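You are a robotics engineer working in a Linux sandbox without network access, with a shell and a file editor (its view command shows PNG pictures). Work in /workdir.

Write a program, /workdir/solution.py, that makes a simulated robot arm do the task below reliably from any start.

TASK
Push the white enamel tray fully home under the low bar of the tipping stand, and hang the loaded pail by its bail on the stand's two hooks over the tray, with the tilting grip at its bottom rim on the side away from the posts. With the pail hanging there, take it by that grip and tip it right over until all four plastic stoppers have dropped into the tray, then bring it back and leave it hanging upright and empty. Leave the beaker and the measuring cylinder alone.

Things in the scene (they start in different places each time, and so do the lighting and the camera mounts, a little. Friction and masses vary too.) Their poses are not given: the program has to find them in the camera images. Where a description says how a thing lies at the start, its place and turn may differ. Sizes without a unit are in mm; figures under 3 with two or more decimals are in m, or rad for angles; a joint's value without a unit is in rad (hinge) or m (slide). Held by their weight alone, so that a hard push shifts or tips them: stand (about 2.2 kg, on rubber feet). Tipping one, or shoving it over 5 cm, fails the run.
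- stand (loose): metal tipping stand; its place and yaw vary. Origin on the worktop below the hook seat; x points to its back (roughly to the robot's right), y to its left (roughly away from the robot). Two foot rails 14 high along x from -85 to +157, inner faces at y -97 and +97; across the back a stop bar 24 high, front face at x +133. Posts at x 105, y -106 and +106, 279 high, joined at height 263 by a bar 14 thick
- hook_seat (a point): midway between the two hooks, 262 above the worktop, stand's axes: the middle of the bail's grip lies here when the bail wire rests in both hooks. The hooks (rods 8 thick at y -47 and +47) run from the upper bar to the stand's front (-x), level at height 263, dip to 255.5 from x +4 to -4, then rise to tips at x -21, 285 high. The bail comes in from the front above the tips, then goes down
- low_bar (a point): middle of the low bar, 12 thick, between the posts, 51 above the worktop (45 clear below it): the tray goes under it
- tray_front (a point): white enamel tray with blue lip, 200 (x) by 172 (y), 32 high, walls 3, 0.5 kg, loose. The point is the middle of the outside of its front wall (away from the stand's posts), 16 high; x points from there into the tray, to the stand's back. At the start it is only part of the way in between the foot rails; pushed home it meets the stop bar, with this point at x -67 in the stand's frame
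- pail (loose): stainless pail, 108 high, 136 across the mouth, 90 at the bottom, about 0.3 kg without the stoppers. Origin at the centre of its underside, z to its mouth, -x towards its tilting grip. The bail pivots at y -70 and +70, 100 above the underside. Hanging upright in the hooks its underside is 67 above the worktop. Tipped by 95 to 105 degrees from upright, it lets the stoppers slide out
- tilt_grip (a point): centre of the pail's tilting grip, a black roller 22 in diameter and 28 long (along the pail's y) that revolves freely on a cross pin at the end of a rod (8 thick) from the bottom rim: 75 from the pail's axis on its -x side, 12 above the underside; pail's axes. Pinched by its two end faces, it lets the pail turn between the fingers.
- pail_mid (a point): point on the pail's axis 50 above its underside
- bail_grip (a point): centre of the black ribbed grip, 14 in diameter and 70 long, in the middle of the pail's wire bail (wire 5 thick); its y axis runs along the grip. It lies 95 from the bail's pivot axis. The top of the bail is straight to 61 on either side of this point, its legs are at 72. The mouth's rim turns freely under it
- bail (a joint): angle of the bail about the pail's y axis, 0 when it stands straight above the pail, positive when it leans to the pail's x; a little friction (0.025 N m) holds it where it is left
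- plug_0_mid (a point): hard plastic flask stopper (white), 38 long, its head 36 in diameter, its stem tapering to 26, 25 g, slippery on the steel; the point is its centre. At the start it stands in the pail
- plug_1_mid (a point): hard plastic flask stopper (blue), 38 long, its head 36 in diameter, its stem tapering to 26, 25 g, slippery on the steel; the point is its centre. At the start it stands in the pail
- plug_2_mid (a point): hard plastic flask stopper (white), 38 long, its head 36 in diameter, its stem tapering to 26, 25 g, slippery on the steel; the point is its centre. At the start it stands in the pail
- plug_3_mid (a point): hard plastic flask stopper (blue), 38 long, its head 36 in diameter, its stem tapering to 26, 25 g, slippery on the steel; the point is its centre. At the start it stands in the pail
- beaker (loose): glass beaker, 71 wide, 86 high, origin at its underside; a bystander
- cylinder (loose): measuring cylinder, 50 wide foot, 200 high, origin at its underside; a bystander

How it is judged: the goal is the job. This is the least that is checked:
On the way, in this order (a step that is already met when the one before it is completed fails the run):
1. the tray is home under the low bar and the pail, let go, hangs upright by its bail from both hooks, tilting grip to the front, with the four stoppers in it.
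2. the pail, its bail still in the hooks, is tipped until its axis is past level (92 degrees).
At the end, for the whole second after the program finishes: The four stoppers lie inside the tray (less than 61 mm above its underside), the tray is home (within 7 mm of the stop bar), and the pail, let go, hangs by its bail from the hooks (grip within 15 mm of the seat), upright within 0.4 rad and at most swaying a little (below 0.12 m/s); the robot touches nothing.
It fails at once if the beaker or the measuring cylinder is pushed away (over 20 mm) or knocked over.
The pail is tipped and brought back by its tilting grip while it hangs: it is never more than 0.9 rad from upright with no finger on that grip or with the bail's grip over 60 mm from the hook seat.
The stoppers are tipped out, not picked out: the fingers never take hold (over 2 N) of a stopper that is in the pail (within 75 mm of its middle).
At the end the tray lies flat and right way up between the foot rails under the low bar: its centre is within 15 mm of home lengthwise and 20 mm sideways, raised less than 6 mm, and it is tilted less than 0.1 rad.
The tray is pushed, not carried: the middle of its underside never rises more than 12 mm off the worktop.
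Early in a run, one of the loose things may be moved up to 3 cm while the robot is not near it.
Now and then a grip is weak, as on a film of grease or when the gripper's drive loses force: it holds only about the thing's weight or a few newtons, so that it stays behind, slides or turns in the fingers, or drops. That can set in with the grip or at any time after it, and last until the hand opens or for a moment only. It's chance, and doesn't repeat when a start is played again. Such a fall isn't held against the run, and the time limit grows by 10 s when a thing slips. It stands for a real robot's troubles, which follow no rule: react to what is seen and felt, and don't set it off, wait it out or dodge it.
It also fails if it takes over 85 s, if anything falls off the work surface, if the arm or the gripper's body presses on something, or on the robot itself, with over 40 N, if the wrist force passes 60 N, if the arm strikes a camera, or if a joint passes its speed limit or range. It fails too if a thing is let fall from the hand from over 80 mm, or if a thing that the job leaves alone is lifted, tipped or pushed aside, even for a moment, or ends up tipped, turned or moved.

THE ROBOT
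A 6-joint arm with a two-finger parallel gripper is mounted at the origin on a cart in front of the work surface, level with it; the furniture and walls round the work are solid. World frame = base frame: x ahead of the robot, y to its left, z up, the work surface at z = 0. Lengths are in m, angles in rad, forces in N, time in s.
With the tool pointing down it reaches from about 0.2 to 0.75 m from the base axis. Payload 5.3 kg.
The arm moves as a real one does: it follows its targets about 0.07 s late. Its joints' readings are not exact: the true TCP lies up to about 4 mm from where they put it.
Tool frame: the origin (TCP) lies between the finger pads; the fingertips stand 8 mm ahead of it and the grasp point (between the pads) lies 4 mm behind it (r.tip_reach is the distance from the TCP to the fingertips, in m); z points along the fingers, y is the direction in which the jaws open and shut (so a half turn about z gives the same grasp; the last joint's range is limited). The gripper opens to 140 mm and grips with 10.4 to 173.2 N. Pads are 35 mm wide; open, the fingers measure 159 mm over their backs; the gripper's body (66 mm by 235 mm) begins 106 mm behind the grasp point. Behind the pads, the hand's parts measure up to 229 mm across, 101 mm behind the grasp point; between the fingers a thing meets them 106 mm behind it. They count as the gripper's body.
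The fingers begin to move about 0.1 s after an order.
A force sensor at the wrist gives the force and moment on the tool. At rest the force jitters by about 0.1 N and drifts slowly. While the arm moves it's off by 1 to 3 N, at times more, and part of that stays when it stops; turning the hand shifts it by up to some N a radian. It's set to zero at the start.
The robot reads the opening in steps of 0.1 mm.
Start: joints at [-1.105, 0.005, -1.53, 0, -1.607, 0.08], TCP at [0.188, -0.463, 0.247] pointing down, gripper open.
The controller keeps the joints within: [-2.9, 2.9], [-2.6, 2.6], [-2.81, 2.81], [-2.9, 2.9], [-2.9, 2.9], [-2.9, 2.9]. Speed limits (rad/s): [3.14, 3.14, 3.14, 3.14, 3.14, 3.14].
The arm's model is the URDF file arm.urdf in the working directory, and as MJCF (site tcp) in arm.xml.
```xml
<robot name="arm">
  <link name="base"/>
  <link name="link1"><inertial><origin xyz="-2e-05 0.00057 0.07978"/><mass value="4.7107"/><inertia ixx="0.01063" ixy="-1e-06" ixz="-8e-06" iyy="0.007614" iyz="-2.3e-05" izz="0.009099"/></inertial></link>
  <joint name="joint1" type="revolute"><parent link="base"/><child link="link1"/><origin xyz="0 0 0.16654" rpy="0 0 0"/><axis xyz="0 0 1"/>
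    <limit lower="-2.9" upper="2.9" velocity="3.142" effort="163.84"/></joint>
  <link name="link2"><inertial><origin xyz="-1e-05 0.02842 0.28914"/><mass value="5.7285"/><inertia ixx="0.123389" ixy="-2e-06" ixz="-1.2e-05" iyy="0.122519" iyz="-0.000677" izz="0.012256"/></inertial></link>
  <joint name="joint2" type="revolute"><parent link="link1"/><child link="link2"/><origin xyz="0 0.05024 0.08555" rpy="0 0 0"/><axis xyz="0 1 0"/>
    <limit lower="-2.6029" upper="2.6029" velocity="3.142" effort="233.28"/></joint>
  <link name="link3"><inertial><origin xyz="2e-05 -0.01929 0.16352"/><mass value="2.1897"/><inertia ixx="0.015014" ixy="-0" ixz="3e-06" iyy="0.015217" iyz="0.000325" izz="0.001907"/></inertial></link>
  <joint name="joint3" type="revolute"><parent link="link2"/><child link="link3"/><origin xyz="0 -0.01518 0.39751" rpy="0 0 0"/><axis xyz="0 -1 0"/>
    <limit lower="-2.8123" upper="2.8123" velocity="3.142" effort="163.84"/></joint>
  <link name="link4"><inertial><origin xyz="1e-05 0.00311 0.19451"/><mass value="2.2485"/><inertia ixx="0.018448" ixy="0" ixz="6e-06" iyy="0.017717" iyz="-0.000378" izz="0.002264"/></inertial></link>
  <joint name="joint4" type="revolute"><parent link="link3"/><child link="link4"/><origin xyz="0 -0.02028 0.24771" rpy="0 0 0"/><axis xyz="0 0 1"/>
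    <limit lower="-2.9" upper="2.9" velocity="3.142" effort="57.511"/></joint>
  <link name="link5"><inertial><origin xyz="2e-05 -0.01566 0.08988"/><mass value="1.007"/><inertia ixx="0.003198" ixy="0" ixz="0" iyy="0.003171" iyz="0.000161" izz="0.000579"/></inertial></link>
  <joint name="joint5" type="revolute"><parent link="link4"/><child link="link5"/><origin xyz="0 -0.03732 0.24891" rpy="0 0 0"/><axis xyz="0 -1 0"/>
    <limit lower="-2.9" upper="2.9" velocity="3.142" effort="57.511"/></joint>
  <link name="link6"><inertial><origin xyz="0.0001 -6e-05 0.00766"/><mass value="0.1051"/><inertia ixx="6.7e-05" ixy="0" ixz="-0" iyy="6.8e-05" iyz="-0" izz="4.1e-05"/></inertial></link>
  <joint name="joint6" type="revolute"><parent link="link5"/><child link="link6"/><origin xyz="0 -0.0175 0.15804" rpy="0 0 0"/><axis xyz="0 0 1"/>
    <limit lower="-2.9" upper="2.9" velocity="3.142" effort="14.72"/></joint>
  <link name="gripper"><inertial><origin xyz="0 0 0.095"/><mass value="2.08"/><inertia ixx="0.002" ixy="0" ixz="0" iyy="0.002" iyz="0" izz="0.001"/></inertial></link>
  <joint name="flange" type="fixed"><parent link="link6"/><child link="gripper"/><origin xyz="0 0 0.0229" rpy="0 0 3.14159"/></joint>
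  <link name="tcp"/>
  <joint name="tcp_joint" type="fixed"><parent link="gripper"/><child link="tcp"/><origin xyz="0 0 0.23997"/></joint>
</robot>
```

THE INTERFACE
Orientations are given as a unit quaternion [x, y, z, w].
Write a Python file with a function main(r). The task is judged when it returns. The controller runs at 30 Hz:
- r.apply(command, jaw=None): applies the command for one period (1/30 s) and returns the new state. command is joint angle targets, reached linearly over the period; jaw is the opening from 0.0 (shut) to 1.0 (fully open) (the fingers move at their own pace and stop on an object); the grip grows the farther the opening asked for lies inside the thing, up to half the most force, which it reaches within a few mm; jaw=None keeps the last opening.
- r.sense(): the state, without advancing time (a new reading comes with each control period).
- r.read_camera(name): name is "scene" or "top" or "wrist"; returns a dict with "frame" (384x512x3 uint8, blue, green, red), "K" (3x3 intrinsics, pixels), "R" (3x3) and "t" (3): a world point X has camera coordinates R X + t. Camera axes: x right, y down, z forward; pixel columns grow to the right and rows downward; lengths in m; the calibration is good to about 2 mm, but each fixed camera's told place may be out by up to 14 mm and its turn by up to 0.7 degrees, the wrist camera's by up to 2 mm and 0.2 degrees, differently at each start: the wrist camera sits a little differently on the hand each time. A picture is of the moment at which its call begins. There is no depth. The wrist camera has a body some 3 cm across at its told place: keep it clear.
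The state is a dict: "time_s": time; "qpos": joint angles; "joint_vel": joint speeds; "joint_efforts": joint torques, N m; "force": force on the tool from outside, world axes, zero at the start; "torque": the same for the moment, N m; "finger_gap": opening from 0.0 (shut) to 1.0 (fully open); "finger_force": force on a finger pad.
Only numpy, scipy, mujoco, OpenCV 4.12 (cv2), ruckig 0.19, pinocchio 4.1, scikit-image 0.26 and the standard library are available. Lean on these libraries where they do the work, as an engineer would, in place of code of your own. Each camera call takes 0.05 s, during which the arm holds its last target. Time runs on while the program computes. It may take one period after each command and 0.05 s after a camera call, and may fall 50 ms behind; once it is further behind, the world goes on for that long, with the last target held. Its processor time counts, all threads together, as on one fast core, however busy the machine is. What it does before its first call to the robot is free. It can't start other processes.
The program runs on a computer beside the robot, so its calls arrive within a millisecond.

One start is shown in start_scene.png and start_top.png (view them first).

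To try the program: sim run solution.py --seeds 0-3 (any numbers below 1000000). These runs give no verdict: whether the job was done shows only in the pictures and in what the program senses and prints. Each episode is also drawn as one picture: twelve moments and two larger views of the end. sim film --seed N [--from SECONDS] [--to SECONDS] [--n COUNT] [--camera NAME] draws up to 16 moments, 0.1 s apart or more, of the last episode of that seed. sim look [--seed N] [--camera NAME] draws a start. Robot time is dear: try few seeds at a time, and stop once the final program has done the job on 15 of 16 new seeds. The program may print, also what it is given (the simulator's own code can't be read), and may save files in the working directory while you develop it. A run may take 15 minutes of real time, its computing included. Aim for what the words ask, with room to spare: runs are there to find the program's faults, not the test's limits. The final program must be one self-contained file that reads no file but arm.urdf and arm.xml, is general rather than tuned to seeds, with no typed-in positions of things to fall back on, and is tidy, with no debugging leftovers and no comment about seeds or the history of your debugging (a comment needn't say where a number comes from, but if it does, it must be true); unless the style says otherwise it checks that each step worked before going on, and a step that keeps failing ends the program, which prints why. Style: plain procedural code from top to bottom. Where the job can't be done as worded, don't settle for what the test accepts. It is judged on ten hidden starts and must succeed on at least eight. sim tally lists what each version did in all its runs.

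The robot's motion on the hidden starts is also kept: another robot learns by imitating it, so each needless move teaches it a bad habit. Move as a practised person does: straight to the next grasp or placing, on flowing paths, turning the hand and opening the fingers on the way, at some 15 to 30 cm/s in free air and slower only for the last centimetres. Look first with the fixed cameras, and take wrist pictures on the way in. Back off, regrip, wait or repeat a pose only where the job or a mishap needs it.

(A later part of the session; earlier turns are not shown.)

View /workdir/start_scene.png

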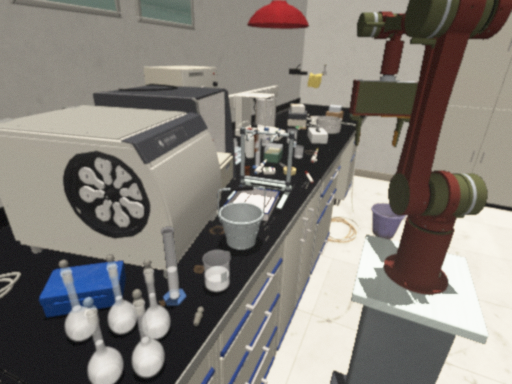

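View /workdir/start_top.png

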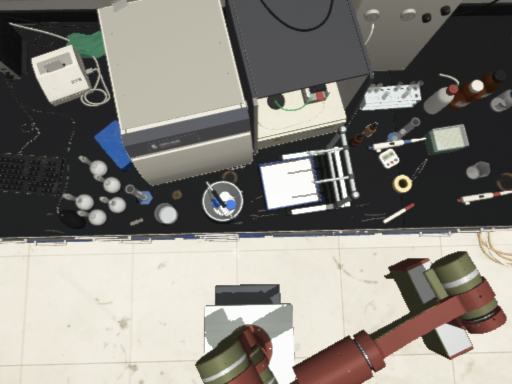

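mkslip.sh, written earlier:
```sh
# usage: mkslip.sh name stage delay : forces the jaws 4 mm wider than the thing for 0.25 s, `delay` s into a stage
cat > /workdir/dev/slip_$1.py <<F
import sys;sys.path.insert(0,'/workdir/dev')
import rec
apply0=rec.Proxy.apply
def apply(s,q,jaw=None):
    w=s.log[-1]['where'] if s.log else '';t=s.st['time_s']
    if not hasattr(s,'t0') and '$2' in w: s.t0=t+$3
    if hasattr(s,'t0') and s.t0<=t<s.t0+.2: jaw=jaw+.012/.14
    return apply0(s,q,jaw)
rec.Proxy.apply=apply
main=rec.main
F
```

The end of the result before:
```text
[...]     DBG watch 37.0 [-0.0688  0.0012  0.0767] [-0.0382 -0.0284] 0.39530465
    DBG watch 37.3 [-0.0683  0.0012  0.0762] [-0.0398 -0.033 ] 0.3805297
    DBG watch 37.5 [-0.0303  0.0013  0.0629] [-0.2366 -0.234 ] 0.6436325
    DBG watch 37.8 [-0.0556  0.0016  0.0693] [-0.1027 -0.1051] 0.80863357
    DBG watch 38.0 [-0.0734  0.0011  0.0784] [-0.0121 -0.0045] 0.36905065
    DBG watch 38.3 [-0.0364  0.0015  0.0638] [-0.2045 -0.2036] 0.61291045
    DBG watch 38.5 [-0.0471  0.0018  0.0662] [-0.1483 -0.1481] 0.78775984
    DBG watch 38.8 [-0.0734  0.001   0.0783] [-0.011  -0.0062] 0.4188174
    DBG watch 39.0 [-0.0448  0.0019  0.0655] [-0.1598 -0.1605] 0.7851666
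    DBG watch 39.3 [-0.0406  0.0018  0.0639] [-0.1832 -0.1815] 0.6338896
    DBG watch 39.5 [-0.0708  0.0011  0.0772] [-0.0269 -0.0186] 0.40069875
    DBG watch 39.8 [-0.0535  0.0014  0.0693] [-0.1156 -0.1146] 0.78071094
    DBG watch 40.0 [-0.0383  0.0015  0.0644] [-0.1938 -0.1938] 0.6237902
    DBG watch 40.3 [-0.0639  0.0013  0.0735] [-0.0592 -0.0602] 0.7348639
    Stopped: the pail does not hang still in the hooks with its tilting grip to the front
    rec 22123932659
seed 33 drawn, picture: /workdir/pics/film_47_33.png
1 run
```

```bash
cd /workdir && cat -n solution.py | sed -n 1,420p
```

```bash
cd /workdir && cat -n solution.py | sed -n 421,900p
```

```bash
cd /workdir && ls dev data | head -100; cat dev/log.py dev/rec.py dev/mkslip.sh; sim tally
```

```text
     1	"""Hang a pail on the tipping stand, push the tray home under it, and tip the stoppers into the tray.
     2	
     3	Things are found by fitting models made of short rods to the pictures: roughly with the top camera,
     4	then exactly with the wrist camera on the way in. The hand follows a sum of overlapping strokes,
     5	so that its path flows from one into the next.
     6	
     7	Poses are arrays in m and rad:
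     8	  stand, tray   x, y, z, yaw
     9	  pail          x, y, z of the middle of the bail's pivot axis, yaw, lean of the bail, tilt of the pail
    10	  hand          x, y, z of the grasp point, yaw, roll, pitch (all 0: fingers down, camera on the +x side)
    11	"""
    12	import collections
    13	import itertools
    14	from types import SimpleNamespace
    15	
    16	import cv2
    17	import mujoco
    18	import numpy as np
    19	import ruckig
    20	from scipy.ndimage import median_filter
    21	from scipy.optimize import least_squares
    22	from scipy.spatial.transform import Rotation
    23	
    24	cv2.setNumThreads(1)
    25	
    26	# The robot
    27	PERIOD = 1 / 30
    28	JAW_SPAN = 0.140
    29	FINGERS_DOWN = np.diag([1.0, -1.0, -1.0])
    30	GRASP_POINT = np.array([0.0, 0.0, -0.004])
    31	FINGER_HALF_WIDTH, FINGER_THICKNESS = 0.0175, 0.018
    32	HAND_ROW = 278              # the gripper's body fills the wrist picture from this row down
    33	JOINT_RANGE = np.array([2.88, 2.58, 2.79, 2.88, 2.88, 2.88])
    34	JOINT_SPEED = 2.5
    35	FORCE_LIMIT = 35.0
    36	DOWN = np.array([0.0, 0.0, -1.0])
    37	
    38	# The things
    39	BAIL_LENGTH, BAIL_GRIP = 0.095, 0.014
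    40	PIVOT_Z, RIM_Z, RIM_RADIUS, BASE_RADIUS = 0.100, 0.108, 0.068, 0.045
    41	ROLLER, ROLLER_LENGTH = np.array([-0.075, 0.0, 0.012 - PIVOT_Z]), 0.028
    42	SEAT_Z = 0.262
    43	TRAY_HEIGHT, TRAY_HOME = 0.032, -0.067
    44	
    45	# The way of doing it
    46	FAST, BRISK, STEADY, SLOW, CREEP = 0.30, 0.18, 0.11, 0.06, 0.013
    47	TURN_SPEED = 1.4
    48	BAIL_DEPTH = 0.005          # the bail lies this far behind the grasp point
    49	BEFORE_HOOKS_X, OVER_HOOKS_Z = -0.075, 0.315
    50	FRONT_PITCH = -0.33         # in front of the pail the hand leans back from it ...
    51	FRONT_ROLL = 0.5            # ... and towards the robot, to keep its wide body off the machines
    52	PUSH_ROLL = 0.36
    53	WATCH_AT = (-0.16, 0.24)    # x and z, in the stand's axes, from which the wrist camera sees pail, roller and tray
    54	PUSH_OPENING, ROLLER_OPENING = 0.018, 0.058
    55	PUSH_Z = 0.028
    56	PUSH_REACH = 0.016          # from the grasp point to the edge of the fingertips that pushes the tray
    57	POUR_START, POUR_END = np.radians(82), np.radians(112)
    58	TRIES = 4
    59	
    60	
    61	class Failure(Exception):
    62	    """A step that cannot be made to work."""
    63	
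    64	
    65	# ---------------------------------------------------------------- geometry
    66	
    67	def wrapped(angle):
    68	    return (angle + np.pi) % (2 * np.pi) - np.pi
    69	
    70	
    71	def bearing(point):
    72	    return np.arctan2(point[1], point[0])
    73	
    74	
    75	def to_world(pose, x, y=0.0, z=0.0):
    76	    """A point given along the level axes of a pose."""
    77	    return pose[:3] + Rotation.from_euler("z", pose[3]).apply([x, y, z])
    78	
    79	
    80	def to_local(pose, point):
    81	    return Rotation.from_euler("z", -pose[3]).apply(point[:3] - pose[:3])
    82	
    83	
    84	def bail_grip(pail, extra=0.0):
    85	    length = BAIL_LENGTH + extra
    86	    return to_world(pail, length * np.sin(pail[4]), 0, length * np.cos(pail[4]))
    87	
    88	
    89	def roller_centre(pail, tilt):
    90	    return to_world(pail, *Rotation.from_euler("y", tilt).apply(ROLLER))
    91	
    92	
    93	def tool_axes(hand):
    94	    return Rotation.from_euler("ZXY", hand[3:]).as_matrix() @ FINGERS_DOWN
    95	
    96	
    97	def backed_off(hand, distance):
    98	    return np.r_[hand[:3] - distance * tool_axes(hand)[:, 2], hand[3:]]
    99	
   100	
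   101	# ---------------------------------------------------------------- rod models
   102	
   103	LIGHT, DARK, EITHER = 1, -1, 0
   104	
   105	
   106	def rod(corners, radius, shade, piece):
   107	    """A polyline (mm) cut into short pieces: rows of start, end, radius (m) and shade against the background."""
   108	    rows = []
   109	    for a, b in itertools.pairwise(np.array(corners, float)):
   110	        cuts = np.linspace(a, b, max(1, round(np.linalg.norm(b - a) / piece)) + 1)
   111	        rows += [[*p / 1000, *q / 1000, radius / 1000, shade] for p, q in itertools.pairwise(cuts)]
   112	    return np.array(rows)
   113	
   114	
   115	def mirrored(*parts):
   116	    rods = np.vstack(parts)
   117	    return np.vstack([rods, rods * [1, -1, 1, 1, -1, 1, 1, 1]])
   118	
   119	
   120	STAND_RODS = mirrored(
   121	    rod([(-60, 106, 14), (85, 106, 14)], 9, LIGHT, 20),         # foot rail
   122	    rod([(105, 0, 51), (105, 90, 51)], 6, LIGHT, 12),           # low bar
   123	    rod([(105, 0, 263), (105, 36, 263)], 7, EITHER, 7),         # upper bar, either side of a hook's clamp
   124	    rod([(105, 58, 263), (105, 90, 263)], 7, EITHER, 7),
   125	    rod([(92, 47, 263), (20, 47, 263)], 4, EITHER, 8))          # hook
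   126	TRAY_RODS = mirrored(rod([(-0.5, 0, 32), (-0.5, 86.5, 32), (200.5, 86.5, 32), (200.5, 0, 32)], 2.2, LIGHT, 14))
   127	RIM_RODS = rod([(68 * np.cos(a), 68 * np.sin(a), 8) for a in np.linspace(0, 2 * np.pi, 41)], 2.2, LIGHT, 20)
   128	BAIL_RODS = mirrored(
   129	    rod([(0, 0, 95), (0, 33, 95)], 7, DARK, 5),                 # grip
   130	    rod([(0, 37, 95), (0, 61, 95)], 2.5, EITHER, 5),            # top wire
   131	    rod([(0, 72, 80), (0, 72, 20)], 2.5, EITHER, 12))           # leg
   132	STEM_RODS = rod([(-53, 0, -92), (-77, 0, -88)], 4, EITHER, 3)   # the tilting grip's rod
   133	HEAD_RODS = rod([(38, 0, -55), (50, 0, -55)], 20, LIGHT, 2)     # a stopper's head against the pail's wall
   134	ROLLER_RODS = mirrored(rod([(-75, 6, -88), (-75, 13, -88)], 11, DARK, 1.5))
   135	
   136	
   137	def placed(rods, origins, yaws, pitches=0.0):
   138	    """The rods in the world for a batch of poses: shape (poses, rods, 8)."""
   139	    turn = Rotation.from_euler("ZY", np.column_stack(np.broadcast_arrays(yaws, pitches))).inv().as_matrix()
   140	    out = np.empty((len(turn), len(rods), 8), np.float32)
   141	    out[..., 0:3] = rods[:, 0:3] @ turn + origins[:, None]
   142	    out[..., 3:6] = rods[:, 3:6] @ turn + origins[:, None]
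   143	    out[..., 6:] = rods[:, 6:]
   144	    return out
   145	
   146	
   147	def stand_model(poses):
   148	    return placed(STAND_RODS, poses[:, :3], poses[:, 3])
   149	
   150	
   151	def tray_model(poses):
   152	    return placed(TRAY_RODS, poses[:, :3], poses[:, 3])
   153	
   154	
   155	def rim_model(poses):
   156	    return placed(RIM_RODS, poses[:, :3], poses[:, 3], poses[:, 5])
   157	
   158	
   159	def bail_model(poses):
   160	    return placed(BAIL_RODS, poses[:, :3], poses[:, 3], poses[:, 4])
   161	
   162	
   163	def stem_model(poses):
   164	    return placed(STEM_RODS, poses[:, :3], poses[:, 3], poses[:, 5])
   165	
   166	
   167	def pail_model(poses):
   168	    return np.concatenate([rim_model(poses), bail_model(poses)], axis=1)
   169	
   170	
   171	# ---------------------------------------------------------------- seeing
   172	
   173	def look(arm, name):
   174	    """A picture as log brightness and log blueness; NaN where the hand is in the way."""
   175	    tcp, axes = forward(arm, arm.state["qpos"])
   176	    camera = arm.robot.read_camera(name)
   177	    frame = cv2.GaussianBlur(camera["frame"].astype(np.float32), (0, 0), 0.6)
   178	    blue, green, red = cv2.split(cv2.log(frame + 40))
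   179	    view = SimpleNamespace(K=camera["K"], R=camera["R"], t=camera["t"], eye=-camera["R"].T @ camera["t"],
   180	                           grey=(blue + green + red) / 3, blue=blue - red)
   181	    if name == "wrist":
   182	        hidden = np.zeros(blue.shape, np.uint8)
   183	        hidden[HAND_ROW:] = 1
   184	        inner = gap(arm) / 2 - 0.002
   185	        for side in (-1, 1):
   186	            corners = np.array(list(itertools.product(
   187	                (-FINGER_HALF_WIDTH, FINGER_HALF_WIDTH + 0.002), (side * inner, side * (inner + FINGER_THICKNESS)),
   188	                (-0.1, arm.robot.tip_reach))))
   189	            pixels, _ = project(view, tcp + corners @ axes.T)
   190	            cv2.fillConvexPoly(hidden, cv2.convexHull(pixels.astype(np.int32)), 1)
   191	        view.grey[hidden > 0] = view.blue[hidden > 0] = np.nan
   192	    return view
   193	
   194	
   195	def project(view, points):
   196	    p = points @ (view.K @ view.R).T.astype(np.float32) + (view.K @ view.t).astype(np.float32)
   197	    depth = np.maximum(p[..., 2:], 0.01)
   198	    return p[..., :2] / depth, depth
   199	
   200	
   201	def sample(image, pixels):
   202	    flat = pixels.reshape(-1, pixels.shape[-2], 2).astype(np.float32)
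   203	    values = cv2.remap(image, flat, None, cv2.INTER_LINEAR, borderMode=cv2.BORDER_CONSTANT, borderValue=np.nan)
   204	    return values.reshape(pixels.shape[:-1])
   205	
   206	
   207	def outline(view, rods):
   208	    """Centre, unit normal and half width of each rod in the picture, in pixels."""
   209	    (a, depth), (b, _) = project(view, rods[..., 0:3]), project(view, rods[..., 3:6])
   210	    normal = (b - a)[..., ::-1] * np.float32([1, -1])
   211	    normal /= np.hypot(normal[..., :1], normal[..., 1:]) + 1e-6
   212	    return (a + b) / 2, normal, rods[..., 6:7] * np.float32(view.K[0, 0]) / depth
   213	
   214	
   215	def stands_out(left, right, shade):
   216	    light, dark = np.minimum(left, right), np.minimum(-left, -right)
   217	    return np.where(shade > 0, light, np.where(shade < 0, dark, np.maximum(light, dark)))
   218	
   219	
   220	def contrast(view, image, rods, full=0.15):
   221	    """How clearly (0 to 1) each rod shows against both its sides; NaN where it is out of sight."""
   222	    centre, normal, half = outline(view, rods)
   223	    side = normal * (half + 2)
   224	    middle = sample(image, centre)
   225	    step = stands_out(middle - sample(image, centre + side), middle - sample(image, centre - side), rods[..., 7])
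   226	    return np.clip(step / full, 0, 1)
   227	
   228	
   229	def scan(view, image, rods, height, yaws):
   230	    """Search the whole of the arm's reach for a level outline at a known height. Returns x, y and yaw."""
   231	    cell, pad = 0.003, 80
   232	    xs, ys = np.arange(0.1, 0.9, cell), np.arange(-0.75, 0.75, cell)
   233	    grid = np.stack(np.broadcast_arrays(xs[None, :], ys[:, None], height), -1)
   234	    plan = np.nan_to_num(sample(image, project(view, grid)[0]))
   235	    ridges = np.clip(cv2.morphologyEx(plan, cv2.MORPH_TOPHAT, np.ones((5, 5))), 0, 0.2)
   236	    ridges = np.pad(cv2.GaussianBlur(ridges, (0, 0), 1.0) - cv2.GaussianBlur(ridges, (0, 0), 4.0), pad)
   237	    found = []
   238	    for yaw, turned in zip(yaws, placed(rods, np.zeros((len(yaws), 3)), yaws)):
   239	        cells = np.round((turned[:, 0:2] + turned[:, 3:5]) / 2 / cell).astype(int) + pad
   240	        score = sum(ridges[j:j + len(ys), i:i + len(xs)] for i, j in cells)
   241	        j, i = np.unravel_index(score.argmax(), score.shape)
   242	        found.append((score[j, i], xs[i], ys[j], yaw))
   243	    return max(found)[1:]
   244	
   245	
   246	def search(view, image, model, pose, grid):
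   247	    """The best pose on a grid round the given one; grid maps a coordinate to its reach and spacing."""
   248	    axes = [np.arange(-reach, reach + 1e-9, spacing) for reach, spacing in grid.values()]
   249	    offsets = np.stack(np.meshgrid(*axes), -1).reshape(-1, len(axes))
   250	    poses = np.tile(pose, (len(offsets), 1))
   251	    poses[:, list(grid)] += offsets
   252	    return poses[np.argmax(np.nansum(contrast(view, image, model(poses)), axis=1))]
   253	
   254	
   255	def refine(view, image, model, guess, spread):
   256	    """Slide a model on to its edges in the picture; spread says how far each coordinate may be out.
   257	
   258	    Returns the pose and the share of the model that shows there.
   259	    """
   260	    free = np.flatnonzero(spread)
   261	    scale = np.array(spread)[free]
   262	    nudge = 1e-3
   263	    nudges = np.vstack([np.zeros(len(guess)), nudge * np.eye(len(guess))[free]])
   264	    pose = guess.copy()
   265	    for reach in (5, 3, 2, 2):
   266	        rods = model(pose + nudges)
   267	        centres, normals, halves = outline(view, rods)
   268	        centre, normal, half = centres[0], normals[0], np.maximum(halves[0], 1.0)
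   269	        shifts = np.arange(-reach, reach + 0.1, 0.25)
   270	        out_left, in_left, in_right, out_right = (
   271	            sample(image, centre[:, None] + normal[:, None] * (shifts + offset)[..., None])
   272	            for offset in (-half - 0.8, -half + 0.8, half - 0.8, half + 0.8))
   273	        left, right = in_left - out_left, in_right - out_right
   274	        edges = np.nan_to_num(np.sqrt(np.abs(left * right)) * (stands_out(left, right, rods[0, :, 7:]) > 0.02))
   275	        seen = edges.max(axis=1) > 0.05
   276	        slope = ((centres[1:] - centre) * normal).sum(axis=2).T[seen] / nudge * scale
   277	        jacobian = np.vstack([slope, np.eye(len(free))])
   278	        wanted = np.r_[shifts[edges.argmax(axis=1)][seen], (guess - pose)[free] / scale]
   279	        pose[free] += scale * least_squares(
   280	            lambda x: jacobian @ x - wanted, np.zeros(len(free)), jac=lambda x: jacobian.copy(),
   281	            loss="cauchy", f_scale=reach / 3, xtol=1e-2, ftol=1e-3).x
   282	    shown = contrast(view, image, model(pose[None]))[0]
   283	    return pose, np.nansum(shown) / max(np.isfinite(shown).sum(), len(shown) / 2)
   284	
   285	
   286	def around(reach):
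   287	    return {0: (reach, 0.004), 1: (reach, 0.004)}
   288	
   289	
   290	def find_stand_and_tray(top):
   291	    """The tray by its blue lip, then the stand, into whose rails it points."""
   292	    x, y, yaw = scan(top, top.blue, TRAY_RODS, TRAY_HEIGHT, np.radians(np.arange(-180, 0, 5)))
   293	    tray, tray_shown = refine(top, top.blue, tray_model, np.array([x, y, 0, yaw]), [0.01, 0.01, 0, 0.05])
   294	    stand = search(top, top.grey, stand_model, np.r_[to_world(tray, 0.14), tray[3]],
   295	                   {0: (0.05, 0.005), 1: (0.07, 0.005), 3: (0.12, 0.04)})
   296	    stand, stand_shown = refine(top, top.grey, stand_model, stand, [0.01, 0.01, 0, 0.05])
   297	    return stand, tray, min(stand_shown, tray_shown)
   298	
   299	
   300	def find_pail(top):
   301	    """The standing pail by its rim round the blue stoppers, then its bail. Its yaw may be half a turn out."""
   302	    blue_spots = cv2.morphologyEx((top.blue > 0.4).astype(np.uint8), cv2.MORPH_OPEN, np.ones((4, 4)))
   303	    nearby = cv2.distanceTransform(1 - blue_spots, cv2.DIST_L2, 3) < 30
   304	    x, y, _ = scan(top, np.where(nearby, top.grey, np.nan), RIM_RODS, RIM_Z, [0.0])
   305	    pail, _ = refine(top, top.grey, rim_model, np.array([x, y, PIVOT_Z, 0, 0, 0]), [0.01, 0.01, 0, 0, 0, 0])
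   306	    pail = search(top, top.grey, bail_model, pail, {3: (np.pi / 2, 0.06), 4: (0.7, 0.035)})
   307	    return refine(top, top.grey, pail_model, pail, [0.005, 0.005, 0, 0.1, 0.1, 0])
   308	
   309	
   310	def crampedness(top, stand):
   311	    """0 if the worktop is clear where the far end of the hand will be at the roller, up to 1 if a machine is close."""
   312	    ahead = np.arange(0.11, 0.26, 0.005)
   313	    patch = np.array([[to_world(stand, -x, y, 0.05) for x in ahead] for y in np.linspace(0.07, 0.13, 8)])
   314	    grey = sample(top.grey, project(top, patch)[0])
   315	    blocked = median_filter(grey[-1], 7) > np.percentile(grey, 15) + 0.22
   316	    return np.interp(ahead[blocked].min(initial=1), [0.17, 0.205], [1, 0])
   317	
   318	
   319	def fit_pail(view, pail, reach, swing=0.3):
   320	    """The standing pail within `reach` of where it was, with its bail within `swing` of its old lean."""
   321	    pail = search(view, view.grey, pail_model, pail, around(reach))
   322	    pail, _ = refine(view, view.grey, rim_model, pail, [0.01, 0.01, 0.002, 0, 0, 0])
   323	    pail = search(view, view.grey, bail_model, pail, {3: (swing, 0.05), 4: (swing, 0.03)})
   324	    return refine(view, view.grey, pail_model, pail, [0.005, 0.005, 0.002, 0.1, 0.1, 0])
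   325	
   326	
   327	def fit_hanging_pail(view, stand):
   328	    """The pail in the hooks. The share that shows is that of its rim or its tilting grip, whichever is less."""
   329	    def hung(poses):
   330	        """These poses place the bail's grip in the stand's axes."""
   331	        x, y, z, yaw, lean, tilt = poses.T
   332	        pivots = np.c_[x - BAIL_LENGTH * np.sin(lean), y, z - BAIL_LENGTH * np.cos(lean)]
   333	        return np.c_[stand[:3] + Rotation.from_euler("z", stand[3]).apply(pivots), stand[3] + yaw, lean, tilt]
   334	
   335	    def model(poses):
   336	        pails = hung(poses)
   337	        return placed(np.vstack([RIM_RODS, STEM_RODS, ROLLER_RODS]), pails[:, :3], pails[:, 3], pails[:, 5])
   338	
   339	    pose = search(view, view.grey, model, np.array([0, 0, SEAT_Z, 0, 0, 0]),
   340	                  {1: (0.009, 0.003), 4: (0.24, 0.03), 5: (0.3, 0.03)})
   341	    pose, _ = refine(view, view.grey, model, pose, [0.001, 0.004, 0.001, 0, 0.1, 0.1])
   342	    shown = contrast(view, view.grey, model(pose[None]))[0]
   343	    return hung(pose[None])[0], min(np.nanmean(np.r_[part, 0]) for part in np.split(shown, [len(RIM_RODS)]))
   344	
   345	
   346	def stoppers_inside(view, pail):
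   347	    """Whether a stopper shows in the hanging pail: anything blue, or a white head leaning on the far wall."""
   348	    around_axis = np.linspace(0, 2 * np.pi, 48, endpoint=False)
   349	    grid = np.array([(radius * np.cos(a), radius * np.sin(a), 0.04 - PIVOT_Z)
   350	                     for radius in np.linspace(0.005, 0.045, 9) for a in around_axis])
   351	    points = pail[:3] + Rotation.from_euler("ZY", pail[[3, 5]]).apply(grid)
   352	    blueness = sample(view.blue, project(view, points[None])[0])
   353	    blue = np.mean(blueness > np.nanpercentile(blueness, 10) + 0.4)
   354	    turns = np.radians(np.arange(-70, 71, 5))
   355	    heads = placed(HEAD_RODS, np.tile(pail[:3], (len(turns), 1)), pail[3] + turns)
   356	    white = np.nan_to_num(contrast(view, view.grey, heads, full=0.3)).mean(axis=1).max()
   357	    print("DBG inside", blue, white)
   358	    return blue > 0.02 or white > 0.6
   359	
   360	
   361	def half_turned(pail):
   362	    return np.r_[pail[:3], wrapped(pail[3] + np.pi), -pail[4:]]
   363	
   364	
   365	def stem_vote(view, pail):
   366	    """Above 0 if the tilting grip's rod is where this pose of the standing pail has it, below 0 if opposite."""
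   367	    stems = stem_model(np.array([pail, half_turned(pail)]))
   368	    middle = (stems[..., 0:3] + stems[..., 3:6]) / 2
   369	    shown = contrast(view, view.grey, stems, full=0.4)
   370	    for height in np.linspace(0.03, RIM_Z, 5):
   371	        on_ray = middle + (view.eye - middle) * (height - middle[..., 2:]) / (view.eye[2] - middle[..., 2:])
   372	        wall = np.interp(height, [0, RIM_Z], [BASE_RADIUS, RIM_RADIUS + 0.003])
   373	        shown[np.linalg.norm(on_ray[..., :2] - pail[:2], axis=-1) < wall] = np.nan
   374	    here, opposite = np.nansum(shown - 0.35, axis=1)
   375	    return here - opposite
   376	
   377	
   378	# ---------------------------------------------------------------- moving
   379	
   380	def connect(robot):
   381	    model = mujoco.MjModel.from_xml_path("arm.xml")
   382	    arm = SimpleNamespace(robot=robot, model=model, data=mujoco.MjData(model), state=robot.sense(), strokes=[])
   383	    arm.joints, arm.opening = arm.state["qpos"].copy(), JAW_SPAN
   384	    tcp, axes = forward(arm, arm.joints)
   385	    angles = Rotation.from_matrix(axes @ FINGERS_DOWN).as_euler("ZXY")
   386	    arm.hand = np.r_[tcp + axes @ GRASP_POINT, angles]
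   387	    arm.goal = arm.hand.copy()
   388	    arm.forces = collections.deque([arm.state["force"]], maxlen=12)
   389	    return arm
   390	
   391	
   392	def forward(arm, joints):
   393	    arm.data.qpos[:] = joints
   394	    mujoco.mj_kinematics(arm.model, arm.data)
   395	    return arm.data.site_xpos[0].copy(), arm.data.site_xmat[0].reshape(3, 3).copy()
   396	
   397	
   398	def inverse(arm, hand, joints):
   399	    """The joint angles for a hand pose, found from nearby ones; None if they are out of range."""
   400	    axes = tool_axes(hand)
   401	    tcp = hand[:3] - axes @ GRASP_POINT
   402	    joints, jacobian = joints.copy(), np.zeros((6, 6))
   403	    for _ in range(20):
   404	        tcp_now, axes_now = forward(arm, joints)
   405	        error = np.r_[tcp - tcp_now, Rotation.from_matrix(axes @ axes_now.T).as_rotvec()]
   406	        if np.abs(error).max() < 1e-5:
   407	            return joints if np.all(np.abs(joints) < JOINT_RANGE) else None
   408	        mujoco.mj_comPos(arm.model, arm.data)
   409	        mujoco.mj_jacSite(arm.model, arm.data, jacobian[:3], jacobian[3:], 0)
   410	        joints += np.linalg.solve(jacobian, error)
   411	    return None
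   412	
   413	
   414	def last_joint(arm, hand):
   415	    """How far the last joint is turned, either way, in a pose with the fingers about down."""
   416	    joints = inverse(arm, hand, np.r_[bearing(hand), arm.joints[1:3], 0, arm.joints[4], bearing(hand) - hand[3]])
   417	    return np.inf if joints is None else abs(joints[5])
   418	
   419	
   420	def gap(arm):
```

```text
   421	    return arm.state["finger_gap"] * JAW_SPAN
   422	
   423	
   424	def add_stroke(arm, path, seconds, ramp=0.3):
   425	    """Start a stroke on top of those under way. path(0..1) is a hand pose; seconds is its time at full speed."""
   426	    seconds = max(seconds, 1e-3)
   427	    wish, profile = ruckig.InputParameter(1), ruckig.Trajectory(1)
   428	    wish.target_position = [1.0]
   429	    wish.max_velocity = [1 / seconds]
   430	    wish.max_acceleration = [1 / seconds / ramp]
   431	    wish.max_jerk = [2 / seconds / ramp ** 2]
   432	    ruckig.Ruckig(1).calculate(wish, profile)
   433	    arm.strokes.append(SimpleNamespace(path=path, profile=profile, clock=0.0))
   434	    arm.goal = arm.goal + path(1.0) - path(0.0)
   435	
   436	
   437	def head_for(arm, hand, speed, ramp=0.3):
   438	    change = hand - arm.goal
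   439	    seconds = max(np.linalg.norm(change[:3]) / speed, np.linalg.norm(change[3:]) / TURN_SPEED)
   440	    add_stroke(arm, lambda s: s * change, seconds, ramp)
   441	
   442	
   443	def time_left(arm):
   444	    return max((stroke.profile.duration - stroke.clock for stroke in arm.strokes), default=0.0)
   445	
   446	
   447	def step(arm):
   448	    """One control period along the strokes, slowed if a joint would be too fast."""
   449	    seconds = PERIOD
   450	    while True:
   451	        hand = arm.goal - sum(
   452	            stroke.path(1.0) - stroke.path(stroke.profile.at_time(stroke.clock + seconds)[0][0])
   453	            for stroke in arm.strokes)
   454	        joints = inverse(arm, hand, arm.joints)
   455	        if joints is None:
   456	            raise Failure("the arm cannot reach the next pose")
   457	        if np.abs(joints - arm.joints).max() <= JOINT_SPEED * PERIOD:
   458	            break
   459	        seconds *= 0.9
   460	    for stroke in arm.strokes:
   461	        stroke.clock += seconds
   462	    arm.strokes = [stroke for stroke in arm.strokes if stroke.clock < stroke.profile.duration]
   463	    arm.hand, arm.joints = hand, joints
   464	    arm.state = arm.robot.apply(joints, jaw=arm.opening / JAW_SPAN)
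   465	    arm.forces.append(arm.state["force"])
   466	    if np.linalg.norm(arm.state["force"]) > FORCE_LIMIT:
   467	        raise Failure("the hand ran into something")
   468	
   469	
   470	def run(arm, lead=0.0, until=lambda: False):
   471	    """Move until the strokes have `lead` seconds to go (False), or until the condition holds (True)."""
   472	    while time_left(arm) > lead:
   473	        step(arm)
   474	        if until():
   475	            return True
   476	    return False
   477	
   478	
   479	def halt(arm):
   480	    arm.strokes, arm.goal = [], arm.hand.copy()
   481	
   482	
   483	def pause(arm, seconds):
   484	    for _ in range(round(seconds / PERIOD)):
   485	        step(arm)
   486	
   487	
   488	def feel_for(arm, hand, speed, direction, force, lead=0.0, until=lambda: False):
   489	    """Head for a pose, but stop if the push back against `direction` grows by `force`. True if it stopped."""
   490	    usual = np.median(arm.forces, axis=0)
   491	
   492	    def resistance():
   493	        return (usual - arm.state["force"]) @ direction
   494	
   495	    head_for(arm, hand, speed, ramp=0.2)
   496	    while run(arm, lead, until=lambda: resistance() > force or until()):
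   497	        halt(arm)
   498	        pause(arm, 2 * PERIOD)
   499	        if resistance() > force / 2 or until():
   500	            return True
   501	        head_for(arm, hand, speed, ramp=0.2)
   502	    return False
   503	
   504	
   505	def pinch(arm, width):
   506	    """Close on a thing of this width. True if it is between the fingers."""
   507	    arm.opening = width - 0.008
   508	    gaps = []
   509	    while len(gaps) < 7 or abs(gaps[-1] - gaps[-3]) > 0.0003:
   510	        step(arm)
   511	        gaps.append(gap(arm))
   512	    return abs(gap(arm) - width) < 0.004
   513	
   514	
   515	def lost(arm, width):
   516	    return gap(arm) < width - 0.005
   517	
   518	
   519	def let_go(arm, width):
   520	    arm.opening = width + 0.03
   521	    for _ in range(30):
   522	        step(arm)
   523	        if gap(arm) > width + 0.006:
   524	            return
   525	    raise Failure("the fingers do not open")
   526	
   527	
   528	# ---------------------------------------------------------------- the job
   529	
   530	def survey(arm):
   531	    """The top camera's picture and the rough poses of the stand, the tray and the pail in it."""
   532	    for _ in range(TRIES):
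   533	        top = look(arm, "top")
   534	        stand, tray, stand_shown = find_stand_and_tray(top)
   535	        pail, pail_shown = find_pail(top)
   536	        if min(stand_shown, pail_shown) > 0.45:
   537	            return top, stand, tray, pail
   538	    raise Failure("the top camera does not show the stand, the tray and the pail")
   539	
   540	
   541	def approach_pail(arm, pail, vote):
   542	    """Reach towards the pail and take a slanting look, which shows the side its tilting grip is on."""
   543	    back = (arm.hand - pail)[:2] / np.linalg.norm((arm.hand - pail)[:2])
   544	    forwards, sideways, _ = 0.3 * Rotation.from_euler("z", -arm.hand[3]).apply([*back, 0])
   545	    arm.opening = 0.06
   546	    head_for(arm, np.r_[pail[:2] + 0.14 * back, 0.28, arm.hand[3], -sideways, forwards + 0.1], FAST)
   547	    run(arm, lead=0.3)
   548	    for _ in range(TRIES):
   549	        view = look(arm, "wrist")
   550	        seen = search(view, view.grey, pail_model, pail, around(0.06))
   551	        seen, shown = refine(view, view.grey, pail_model, seen, [0.01, 0.01, 0.002, 0, 0, 0])
   552	        print("DBG approach", seen, shown, vote, stem_vote(view, seen))
   553	        if shown > 0.4:
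   554	            return seen if vote + 2 * stem_vote(view, seen) > 0 else half_turned(seen)
   555	        run(arm)
   556	    raise Failure("the wrist camera does not show the pail")
   557	
   558	
   559	def choose_turns(arm, pail, stand):
   560	    """The hand's yaw at the pail, and its yaw from the pail's: the least turning that the last joint allows."""
   561	    options = []
   562	    for side in (np.pi / 2, -np.pi / 2):
   563	        yaw = bearing(pail) + wrapped(pail[3] + side - bearing(pail))
   564	        poses = bail_grasp(pail, yaw, side)[0], over_hooks(stand, side, BEFORE_HOOKS_X, 0, OVER_HOOKS_Z)
   565	        strain = max(2.78, *(last_joint(arm, hand) for hand in poses))
   566	        options.append((strain, np.abs(np.diff([arm.goal[3], yaw, stand[3] + side, stand[3]])).sum(), yaw, side))
   567	    return min(options)[2:]
   568	
   569	
   570	def bail_grasp(pail, yaw, side):
   571	    """Hand pose and jaw opening for the bail.
   572	
   573	    The hand leans a little towards the robot, away from the machines; the closing jaws swing the bail into line.
   574	    """
   575	    outwards = np.cos(pail[3] - bearing(pail))
   576	    lean = np.clip(-0.2 * outwards, pail[4] - 0.45, pail[4] + 0.45)
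   577	    centre = bail_grip(np.r_[pail[:4], lean], -BAIL_DEPTH)
   578	    opening = BAIL_GRIP + 2 * (BAIL_LENGTH * abs(np.sin(lean - pail[4])) + 0.018)
   579	    return np.r_[centre, yaw + wrapped(pail[3] + side - yaw), lean * np.sign(side), 0], min(opening, JAW_SPAN)
   580	
   581	
   582	def take_bail(arm, pail, yaw, side):
   583	    """Come down on the bail, correcting by a last look, and pinch it. True if it is held."""
   584	    hand, arm.opening = bail_grasp(pail, yaw, side)
   585	    head_for(arm, backed_off(hand, 0.075), FAST)
   586	    run(arm, lead=0.25)
   587	    pail, shown = fit_pail(look(arm, "wrist"), pail, 0.036)
   588	    print("DBG take", pail, shown)
   589	    if shown < 0.4:
   590	        run(arm)
   591	        return False
   592	    hand, arm.opening = bail_grasp(pail, yaw, side)
   593	    head_for(arm, hand, BRISK)
   594	    run(arm)
   595	    return pinch(arm, BAIL_GRIP)
   596	
   597	
   598	def over_hooks(stand, side, x, y, z):
   599	    """Hand pose that holds the bail's grip at a point in the stand's axes."""
   600	    return np.r_[to_world(stand, x, y, z - BAIL_DEPTH), stand[3] + side, 0, 0]
   601	
   602	
   603	def carry(arm, stand, side, y):
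   604	    """Bring the pail over the hooks, finding them on the way. Returns the stand's pose, or None after a slip."""
   605	    def slipped():
   606	        return lost(arm, BAIL_GRIP)
   607	
   608	    head_for(arm, arm.goal + [0, 0, 0.1, 0, 0, 0], BRISK)
   609	    if run(arm, lead=0.55, until=slipped):
   610	        return None
   611	    head_for(arm, over_hooks(stand, side, BEFORE_HOOKS_X, 0, OVER_HOOKS_Z), 0.25, ramp=0.45)
   612	    if run(arm, lead=0.3, until=slipped):
   613	        return None
   614	    for _ in range(TRIES):
   615	        view = look(arm, "wrist")
   616	        seen = search(view, view.grey, stand_model, stand, around(0.048))
   617	        seen, shown = refine(view, view.grey, stand_model, seen, [0.01, 0.01, 0.003, 0.05])
   618	        print("DBG stand", seen, seen - stand, shown)
   619	        if shown > 0.45:
   620	            head_for(arm, over_hooks(seen, side, 0, y, OVER_HOOKS_Z), 0.14)
   621	            fell_short = run(arm, lead=0.25, until=slipped) and to_local(seen, arm.hand)[0] < -0.01
   622	            return None if fell_short else seen
   623	        run(arm)
   624	    raise Failure("the wrist camera does not show the hooks")
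   625	
   626	
   627	def lower_into_hooks(arm, stand, side, y):
   628	    """Go down until the hooks take the weight, or the bail has slipped into them, and let go."""
   629	    def slipped():
   630	        return lost(arm, BAIL_GRIP)
   631	
   632	    if not feel_for(arm, over_hooks(stand, side, 0, y, SEAT_Z + 0.006), SLOW, DOWN, 7.0, 0.15, slipped):
   633	        feel_for(arm, over_hooks(stand, side, 0, y, SEAT_Z - 0.005), CREEP, DOWN, 3.5, 0, slipped)
   634	    print("DBG seat", to_local(stand, arm.hand)[2] + BAIL_DEPTH, arm.state["force"])
   635	    let_go(arm, BAIL_GRIP)
   636	
   637	
   638	def find_pail_again(arm, side):
   639	    """Open the hand, rise and look for the pail that it left behind."""
   640	    guess = np.r_[arm.hand[:2], PIVOT_Z, arm.hand[3] - side, 0, 0]
   641	    halt(arm)
   642	    arm.opening = 0.09
   643	    head_for(arm, np.r_[guess[:2], max(arm.hand[2], 0.29), guess[3] + side, 0, 0], BRISK)
   644	    run(arm)
   645	    for _ in range(TRIES):
   646	        pause(arm, 0.2)
   647	        pail, shown = fit_pail(look(arm, "wrist"), guess, 0.08, swing=1.0)
   648	        print("DBG again", pail, shown)
   649	        if shown > 0.5:
   650	            return pail
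   651	    raise Failure("the pail slipped and is no longer standing under the hand")
   652	
   653	
   654	def hang_pail(arm, stand, pail, cramped):
   655	    """Hang the pail in the hooks, a little towards the robot if it is cramped. Returns the stand's exact pose."""
   656	    y = -0.005 * cramped
   657	    for _ in range(TRIES):
   658	        yaw, side = choose_turns(arm, pail, stand)
   659	        seen = carry(arm, stand, side, y) if take_bail(arm, pail, yaw, side) else None
   660	        if seen is not None:
   661	            lower_into_hooks(arm, seen, side, y)
   662	            return seen
   663	        print("The bail is not in the hand; taking it again.")
   664	        pail = find_pail_again(arm, side)
   665	    raise Failure("the pail could not be carried to the hooks")
   666	
   667	
   668	def in_front(stand, x, z, roll, y=0.0):
   669	    """Hand pose in front of the hanging pail, with the jaws along its roller."""
   670	    return np.r_[to_world(stand, x, y, z), stand[3], roll, FRONT_PITCH]
   671	
   672	
   673	def watch_pail(arm, stand):
   674	    """Wait until the hanging pail is seen to be still. Returns its pose."""
   675	    run(arm)
   676	    rollers = collections.deque(maxlen=3)
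   677	    for _ in range(80):
   678	        pail, shown = fit_hanging_pail(look(arm, "wrist"), stand)
   679	        rollers.append(roller_centre(pail, pail[5]) if shown > 0.4 else np.full(3, np.nan))
   680	        print("DBG watch", round(arm.state["time_s"], 1), to_local(stand, roller_centre(pail, pail[5])), pail[4:], shown)
   681	        if len(rollers) == 3 and np.ptp(rollers, axis=0).max() < 0.004:
   682	            return pail
   683	        pause(arm, 0.2)
   684	    raise Failure("the pail does not hang still in the hooks with its tilting grip to the front")
   685	
   686	
   687	def come_round(arm, stand, tray):
   688	    """Leave the bail for the front of the stand. Returns the poses of the hanging pail and of the tray."""
   689	    head_for(arm, arm.goal + [0, 0, 0.05, 0, 0, 0], BRISK)
   690	    run(arm, lead=0.35)
   691	    head_for(arm, in_front(stand, *WATCH_AT, FRONT_ROLL), FAST)
   692	    run(arm, lead=0.9)
   693	    arm.opening = PUSH_OPENING
   694	    run(arm, lead=0.3)
   695	    view = look(arm, "wrist")
   696	    tray = search(view, view.blue, tray_model, tray, around(0.036))
   697	    tray, tray_shown = refine(view, view.blue, tray_model, tray, [0.01, 0.01, 0, 0.05])
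   698	    pail, pail_shown = fit_hanging_pail(view, stand)
   699	    print("DBG round", to_local(stand, tray), tray[3] - stand[3], tray_shown, to_local(stand, roller_centre(pail, pail[5])), pail[4:], pail_shown)
   700	    if tray_shown < 0.3:
   701	        raise Failure("the wrist camera does not show the tray")
   702	    return pail if pail_shown > 0.4 else watch_pail(arm, stand), tray
   703	
   704	
   705	def push_tray(arm, stand, tray):
   706	    """Push the tray, with the fingertips apart to keep it square, until the stop bar is felt where it should be."""
   707	    x, y, _ = to_local(stand, tray)
   708	    y = np.clip(y, -0.005, 0.001)
   709	    home = TRAY_HOME - PUSH_REACH
   710	    inwards = to_world(stand, 1) - stand[:3]
   711	    head_for(arm, in_front(stand, x - PUSH_REACH - 0.016, PUSH_Z + 0.002, FRONT_ROLL, y), FAST)
   712	    run(arm, lead=0.15)
   713	    for _ in range(TRIES):
   714	        if not feel_for(arm, in_front(stand, home - 0.006, PUSH_Z, PUSH_ROLL, y), STEADY, inwards, 15.0, lead=0.1):
   715	            felt = feel_for(arm, in_front(stand, home + 0.010, PUSH_Z, PUSH_ROLL, y), CREEP, inwards, 3.5)
   716	            print("DBG home", felt, to_local(stand, arm.hand)[0] - home, arm.state["force"] @ inwards)
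   717	            if felt and to_local(stand, arm.hand)[0] > home - 0.006:
   718	                head_for(arm, in_front(stand, home - 0.007, PUSH_Z + 0.016, PUSH_ROLL, y), STEADY, ramp=0.2)
   719	                run(arm, lead=0.25)
   720	                return
   721	        print("The tray has not met the stop bar; pushing again.")
   722	        head_for(arm, arm.goal - np.r_[0.015 * inwards, 0, 0, 0], STEADY)
   723	        run(arm)
   724	    raise Failure("the tray does not go home")
   725	
   726	
   727	def roller_grasp(pail, tilt, cramped):
   728	    """Hand pose at the roller for a tilt of the pail.
   729	
   730	    The hand leans back from the pail's rim and comes upright as the rim swings away. Where it is cramped it stands
   731	    steeper, and passes the rim by holding the roller nearer the front edge of the pads.
   732	    """
   733	    pitch = -0.35 + 0.18 * cramped + (0.35 + 0.05 * cramped) * np.tanh(1.2 * (tilt - pail[5]))
   734	    shift = Rotation.from_euler("ZY", [pail[3], pitch]).apply([-0.007 * cramped, 0, 0.003 * cramped])
   735	    return np.r_[roller_centre(pail, tilt) + shift, pail[3], 0, pitch]
   736	
   737	
   738	def take_roller(arm, pail, cramped):
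   739	    """Straddle the roller, giving up the lean towards the robot last, and pinch it. True if it is held."""
   740	    hand = roller_grasp(pail, pail[5], cramped)
   741	    arm.opening = ROLLER_OPENING
   742	    head_for(arm, hand + [0, 0, 0, 0, 0.15, 0], STEADY)
   743	    run(arm, lead=0.4)
   744	    add_stroke(arm, lambda s: s * np.array([0, 0, 0, 0, -0.15, 0]), 0.2 + 0.5 * cramped)
   745	    run(arm)
   746	    return pinch(arm, ROLLER_LENGTH)
   747	
   748	
   749	def swing(arm, pail, cramped, start, end, speed, ramp, lead=0.0):
   750	    """Lead the roller round the bail's pivots from one tilt of the pail to another. False after a slip."""
   751	    add_stroke(arm, lambda s: roller_grasp(pail, start + s * (end - start), cramped), abs(end - start) / speed, ramp)
   752	    return not run(arm, lead, until=lambda: lost(arm, ROLLER_LENGTH))
   753	
   754	
   755	def pour(arm, pail, cramped, angle):
   756	    """Tip the pail, slowly while the stoppers slide out. False after a slip."""
   757	    if not (swing(arm, pail, cramped, pail[5], POUR_START, speed=1.2, ramp=0.4, lead=0.4)
   758	            and swing(arm, pail, cramped, POUR_START, angle, speed=0.35, ramp=0.3)):
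   759	        return False
   760	    pause(arm, 0.3)
   761	    look(arm, "wrist")  # DBG
   762	    return not lost(arm, ROLLER_LENGTH)
   763	
   764	
   765	def empty_pail(arm, stand, pail, cramped):
   766	    """Tip the pail by its roller until it is seen to be empty, and leave it hanging."""
   767	    held, angle, empty = take_roller(arm, pail, cramped), POUR_END, False
   768	    for _ in range(TRIES):
   769	        poured = held and pour(arm, pail, cramped, angle)
   770	        held = poured and swing(arm, pail, cramped, angle, pail[5], speed=1.4, ramp=0.45)
   771	        if not held:
   772	            print("The roller is not in the hand; standing back until the pail is still.")
   773	            halt(arm)
   774	            arm.opening = ROLLER_OPENING
   775	            head_for(arm, in_front(stand, *WATCH_AT, FRONT_ROLL), BRISK)
   776	            pail = watch_pail(arm, stand)
   777	        empty = poured and not stoppers_inside(look(arm, "wrist"), pail)
   778	        if empty:
   779	            break
   780	        if held:
   781	            print("A stopper is still in the pail; tipping it farther.")
   782	            angle = POUR_END + 0.1
   783	        else:
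   784	            head_for(arm, in_front(stand, -0.105, 0.075, PUSH_ROLL), BRISK)
   785	            run(arm, lead=0.3)
   786	            held = take_roller(arm, pail, cramped)
   787	    if held:
   788	        let_go(arm, ROLLER_LENGTH)
   789	        head_for(arm, arm.goal + [0, 0, 0.03, 0, 0, 0], STEADY)
   790	        run(arm)
   791	    if not empty:
   792	        raise Failure("the pail could not be emptied")
   793	
   794	
   795	def main(r):
   796	    arm = connect(r)
   797	    try:
   798	        top, rough_stand, rough_tray, rough_pail = survey(arm)
   799	        cramped = crampedness(top, rough_stand)
   800	        print("DBG cramped", cramped)
   801	        pail = approach_pail(arm, rough_pail, stem_vote(top, rough_pail))
   802	        top_camera_error = np.r_[(pail - rough_pail)[:2], 0, 0]
   803	        stand = hang_pail(arm, rough_stand + top_camera_error, pail, cramped)
   804	        tray = np.r_[to_world(stand, *to_local(rough_stand, rough_tray)), rough_tray[3]]
   805	        pail, tray = come_round(arm, stand, tray)
   806	        push_tray(arm, stand, tray)
   807	        empty_pail(arm, stand, pail, cramped)
   808	        look(arm, "wrist"), look(arm, "top"), look(arm, "scene")
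   809	        print("Done: the tray is home and the pail hangs empty.")
   810	    except Failure as failure:
   811	        print("Stopped:", failure)
```

```text
data:
looks
looks.pkl
run_19444189799.pkl
run_19685929741.pkl
run_19686238570.pkl
run_19686328765.pkl
run_19686337710.pkl
run_19867116841.pkl
run_19867395627.pkl
run_19867612462.pkl
run_20965521413.pkl
run_21395642397.pkl
run_21429395936.pkl
run_21465183200.pkl
run_21915142680.pkl
run_21915142957.pkl
run_21915153654.pkl
run_21915615538.pkl
run_22068945887.pkl
run_22068949359.pkl
run_22118063965.pkl
run_22123932659.pkl
start_1799218394008739659.pkl
start_1799218396388847827.pkl
start_1799218419272587100.pkl
start_1799218419679829387.pkl
start_1799218421892493565.pkl
start_1799218422463987920.pkl
start_1799218428659707906.pkl
start_1799218430108721081.pkl
start_1799218432242756194.pkl
start_1799218432244361197.pkl
start_1799218435722654243.pkl
start_1799218436441503967.pkl
start_1799219200734189225.pkl
start_1799219201539581966.pkl
start_1799219201645269342.pkl
start_1799219202668260670.pkl
start_1799219208009577015.pkl
start_1799219208821887416.pkl
start_1799219210744497184.pkl
start_1799219211487205095.pkl
start_1799219216581419503.pkl
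start_1799219217904914093.pkl
start_1799219220643331356.pkl
start_1799219221605388095.pkl
survey_1799218663875302062.pkl

dev:
cal.py
clear.py
cmp.py
common.py
fake.py
grab.py
hangy.py
inside.py
inside2.py
log.py
looks.py
mkslip.sh
opt.py
peaks.py
probe.py
rec.py
rec_short.py
show.py
slip_a.py
slip_b.py
slip_c.py
slip_d.py
survey.py
t1.py
t2.py
t3.py
trayfit.py
tri.py
vis.py
import sys,os
from show import *
os.chdir('/workdir');sys.path.insert(0,'/workdir')
import solution as S,mujoco
from types import SimpleNamespace as NS
m=mujoco.MjModel.from_xml_path('arm.xml');A=NS(model=m,data=mujoco.MjData(m))
def gp(q): p,R=S.forward(A,q);return p+R@S.GRASP_POINT
if __name__=='__main__':
    o=load(sys.argv[1]);t0,t1,k=float(sys.argv[2]),float(sys.argv[3]),int(sys.argv[4])
    L=o['log']
    for i in range(1,len(L),k):
        l=L[i]
        if t0<=l['time_s']<=t1:
            p=gp(l['qpos']);v=np.linalg.norm(p-gp(L[i-1]['qpos']))/(l['time_s']-L[i-1]['time_s'])
            print('%.2f'%l['time_s'],(p*1000).round(1),'err',((gp(l['q'])-p)*1000).round(1),'v %.2f'%v,'F',l['force'].round(1),'gap %.1f ff %.0f'%(l['finger_gap']*140,l['finger_force']),l['where'][:22])
import sys,pickle,time,os,traceback
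sys.path.insert(0,'/workdir')
import numpy as np
import solution
class Proxy:
    def __init__(s,r): s.r=r;s.tip_reach=r.tip_reach;s.log=[];s.pics=[];s.st=None
    def sense(s): s.st=s.r.sense();return s.st
    def apply(s,q,jaw=None):
        s.st=s.r.apply(q,jaw=jaw);f=sys._getframe(1);names=[]
        while f and f.f_code.co_name!='main': names.append(f.f_code.co_name);f=f.f_back
        s.log.append(dict(s.st,q=np.array(q),jaw=jaw,where='/'.join(names[::-1])));return s.st
    def read_camera(s,n):
        c=s.r.read_camera(n);s.pics.append(dict(c,name=n,s=s.st,where=sys._getframe(2).f_code.co_name));return c
def main(r):
    np.set_printoptions(precision=4,suppress=True,linewidth=200)
    p=Proxy(r);tag='%d'%(time.time_ns()//1000%10**11)
    try: solution.main(p)
    except Exception: print(traceback.format_exc())
    print('rec',tag)
    pickle.dump(dict(log=p.log,pics=p.pics),open('/workdir/data/run_%s.pkl'%tag,'wb'))
# usage: mkslip.sh name stage delay : forces the jaws 4 mm wider than the thing for 0.25 s, `delay` s into a stage
cat > /workdir/dev/slip_$1.py <<F
import sys;sys.path.insert(0,'/workdir/dev')
import rec
apply0=rec.Proxy.apply
def apply(s,q,jaw=None):
    w=s.log[-1]['where'] if s.log else '';t=s.st['time_s']
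    if not hasattr(s,'t0') and '$2' in w: s.t0=t+$3
    if hasattr(s,'t0') and s.t0<=t<s.t0+.2: jaw=jaw+.012/.14
    return apply0(s,q,jaw)
rec.Proxy.apply=apply
main=rec.main
F
version 1, dev/grab.py: 24 runs, on seeds 0-23; peak wrist force 0 N, highest fall 0 mm, largest shift of a thing to be left alone 0 mm
version 2, dev/survey.py: 1 runs, on seeds 1; peak wrist force 6 N, highest fall 0 mm, largest shift of a thing to be left alone 0 mm
version 3, dev/rec.py: 13 runs, on seeds 1-5,111,115,157,172,191; peak wrist force 48 N, highest fall 95 mm, largest shift of a thing to be left alone 0 mm
version 4, dev/rec_short.py: 3 runs, on seeds 6-8; peak wrist force 17 N, highest fall 116 mm, largest shift of a thing to be left alone 0 mm
version 5, dev/probe.py: 1 runs, on seeds 151; peak wrist force 29 N, highest fall 0 mm, largest shift of a thing to be left alone 0 mm
version 6, dev/probe.py: 1 runs, on seeds 151; peak wrist force 5 N, highest fall 0 mm, largest shift of a thing to be left alone 0 mm
version 7, dev/slip_a.py: 1 runs, on seeds 30; peak wrist force 29 N, highest fall 0 mm, largest shift of a thing to be left alone 0 mm
version 8, dev/slip_c.py: 1 runs, on seeds 32; peak wrist force 22 N, highest fall 0 mm, largest shift of a thing to be left alone 0 mm
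version 9, dev/slip_b.py: 1 runs, on seeds 31; peak wrist force 6 N, highest fall 52 mm, largest shift of a thing to be left alone 0 mm
version 10, dev/slip_d.py: 1 runs, on seeds 33; peak wrist force 23 N, highest fall 74 mm, largest shift of a thing to be left alone 0 mm
The program as it stands hasn't run.
```

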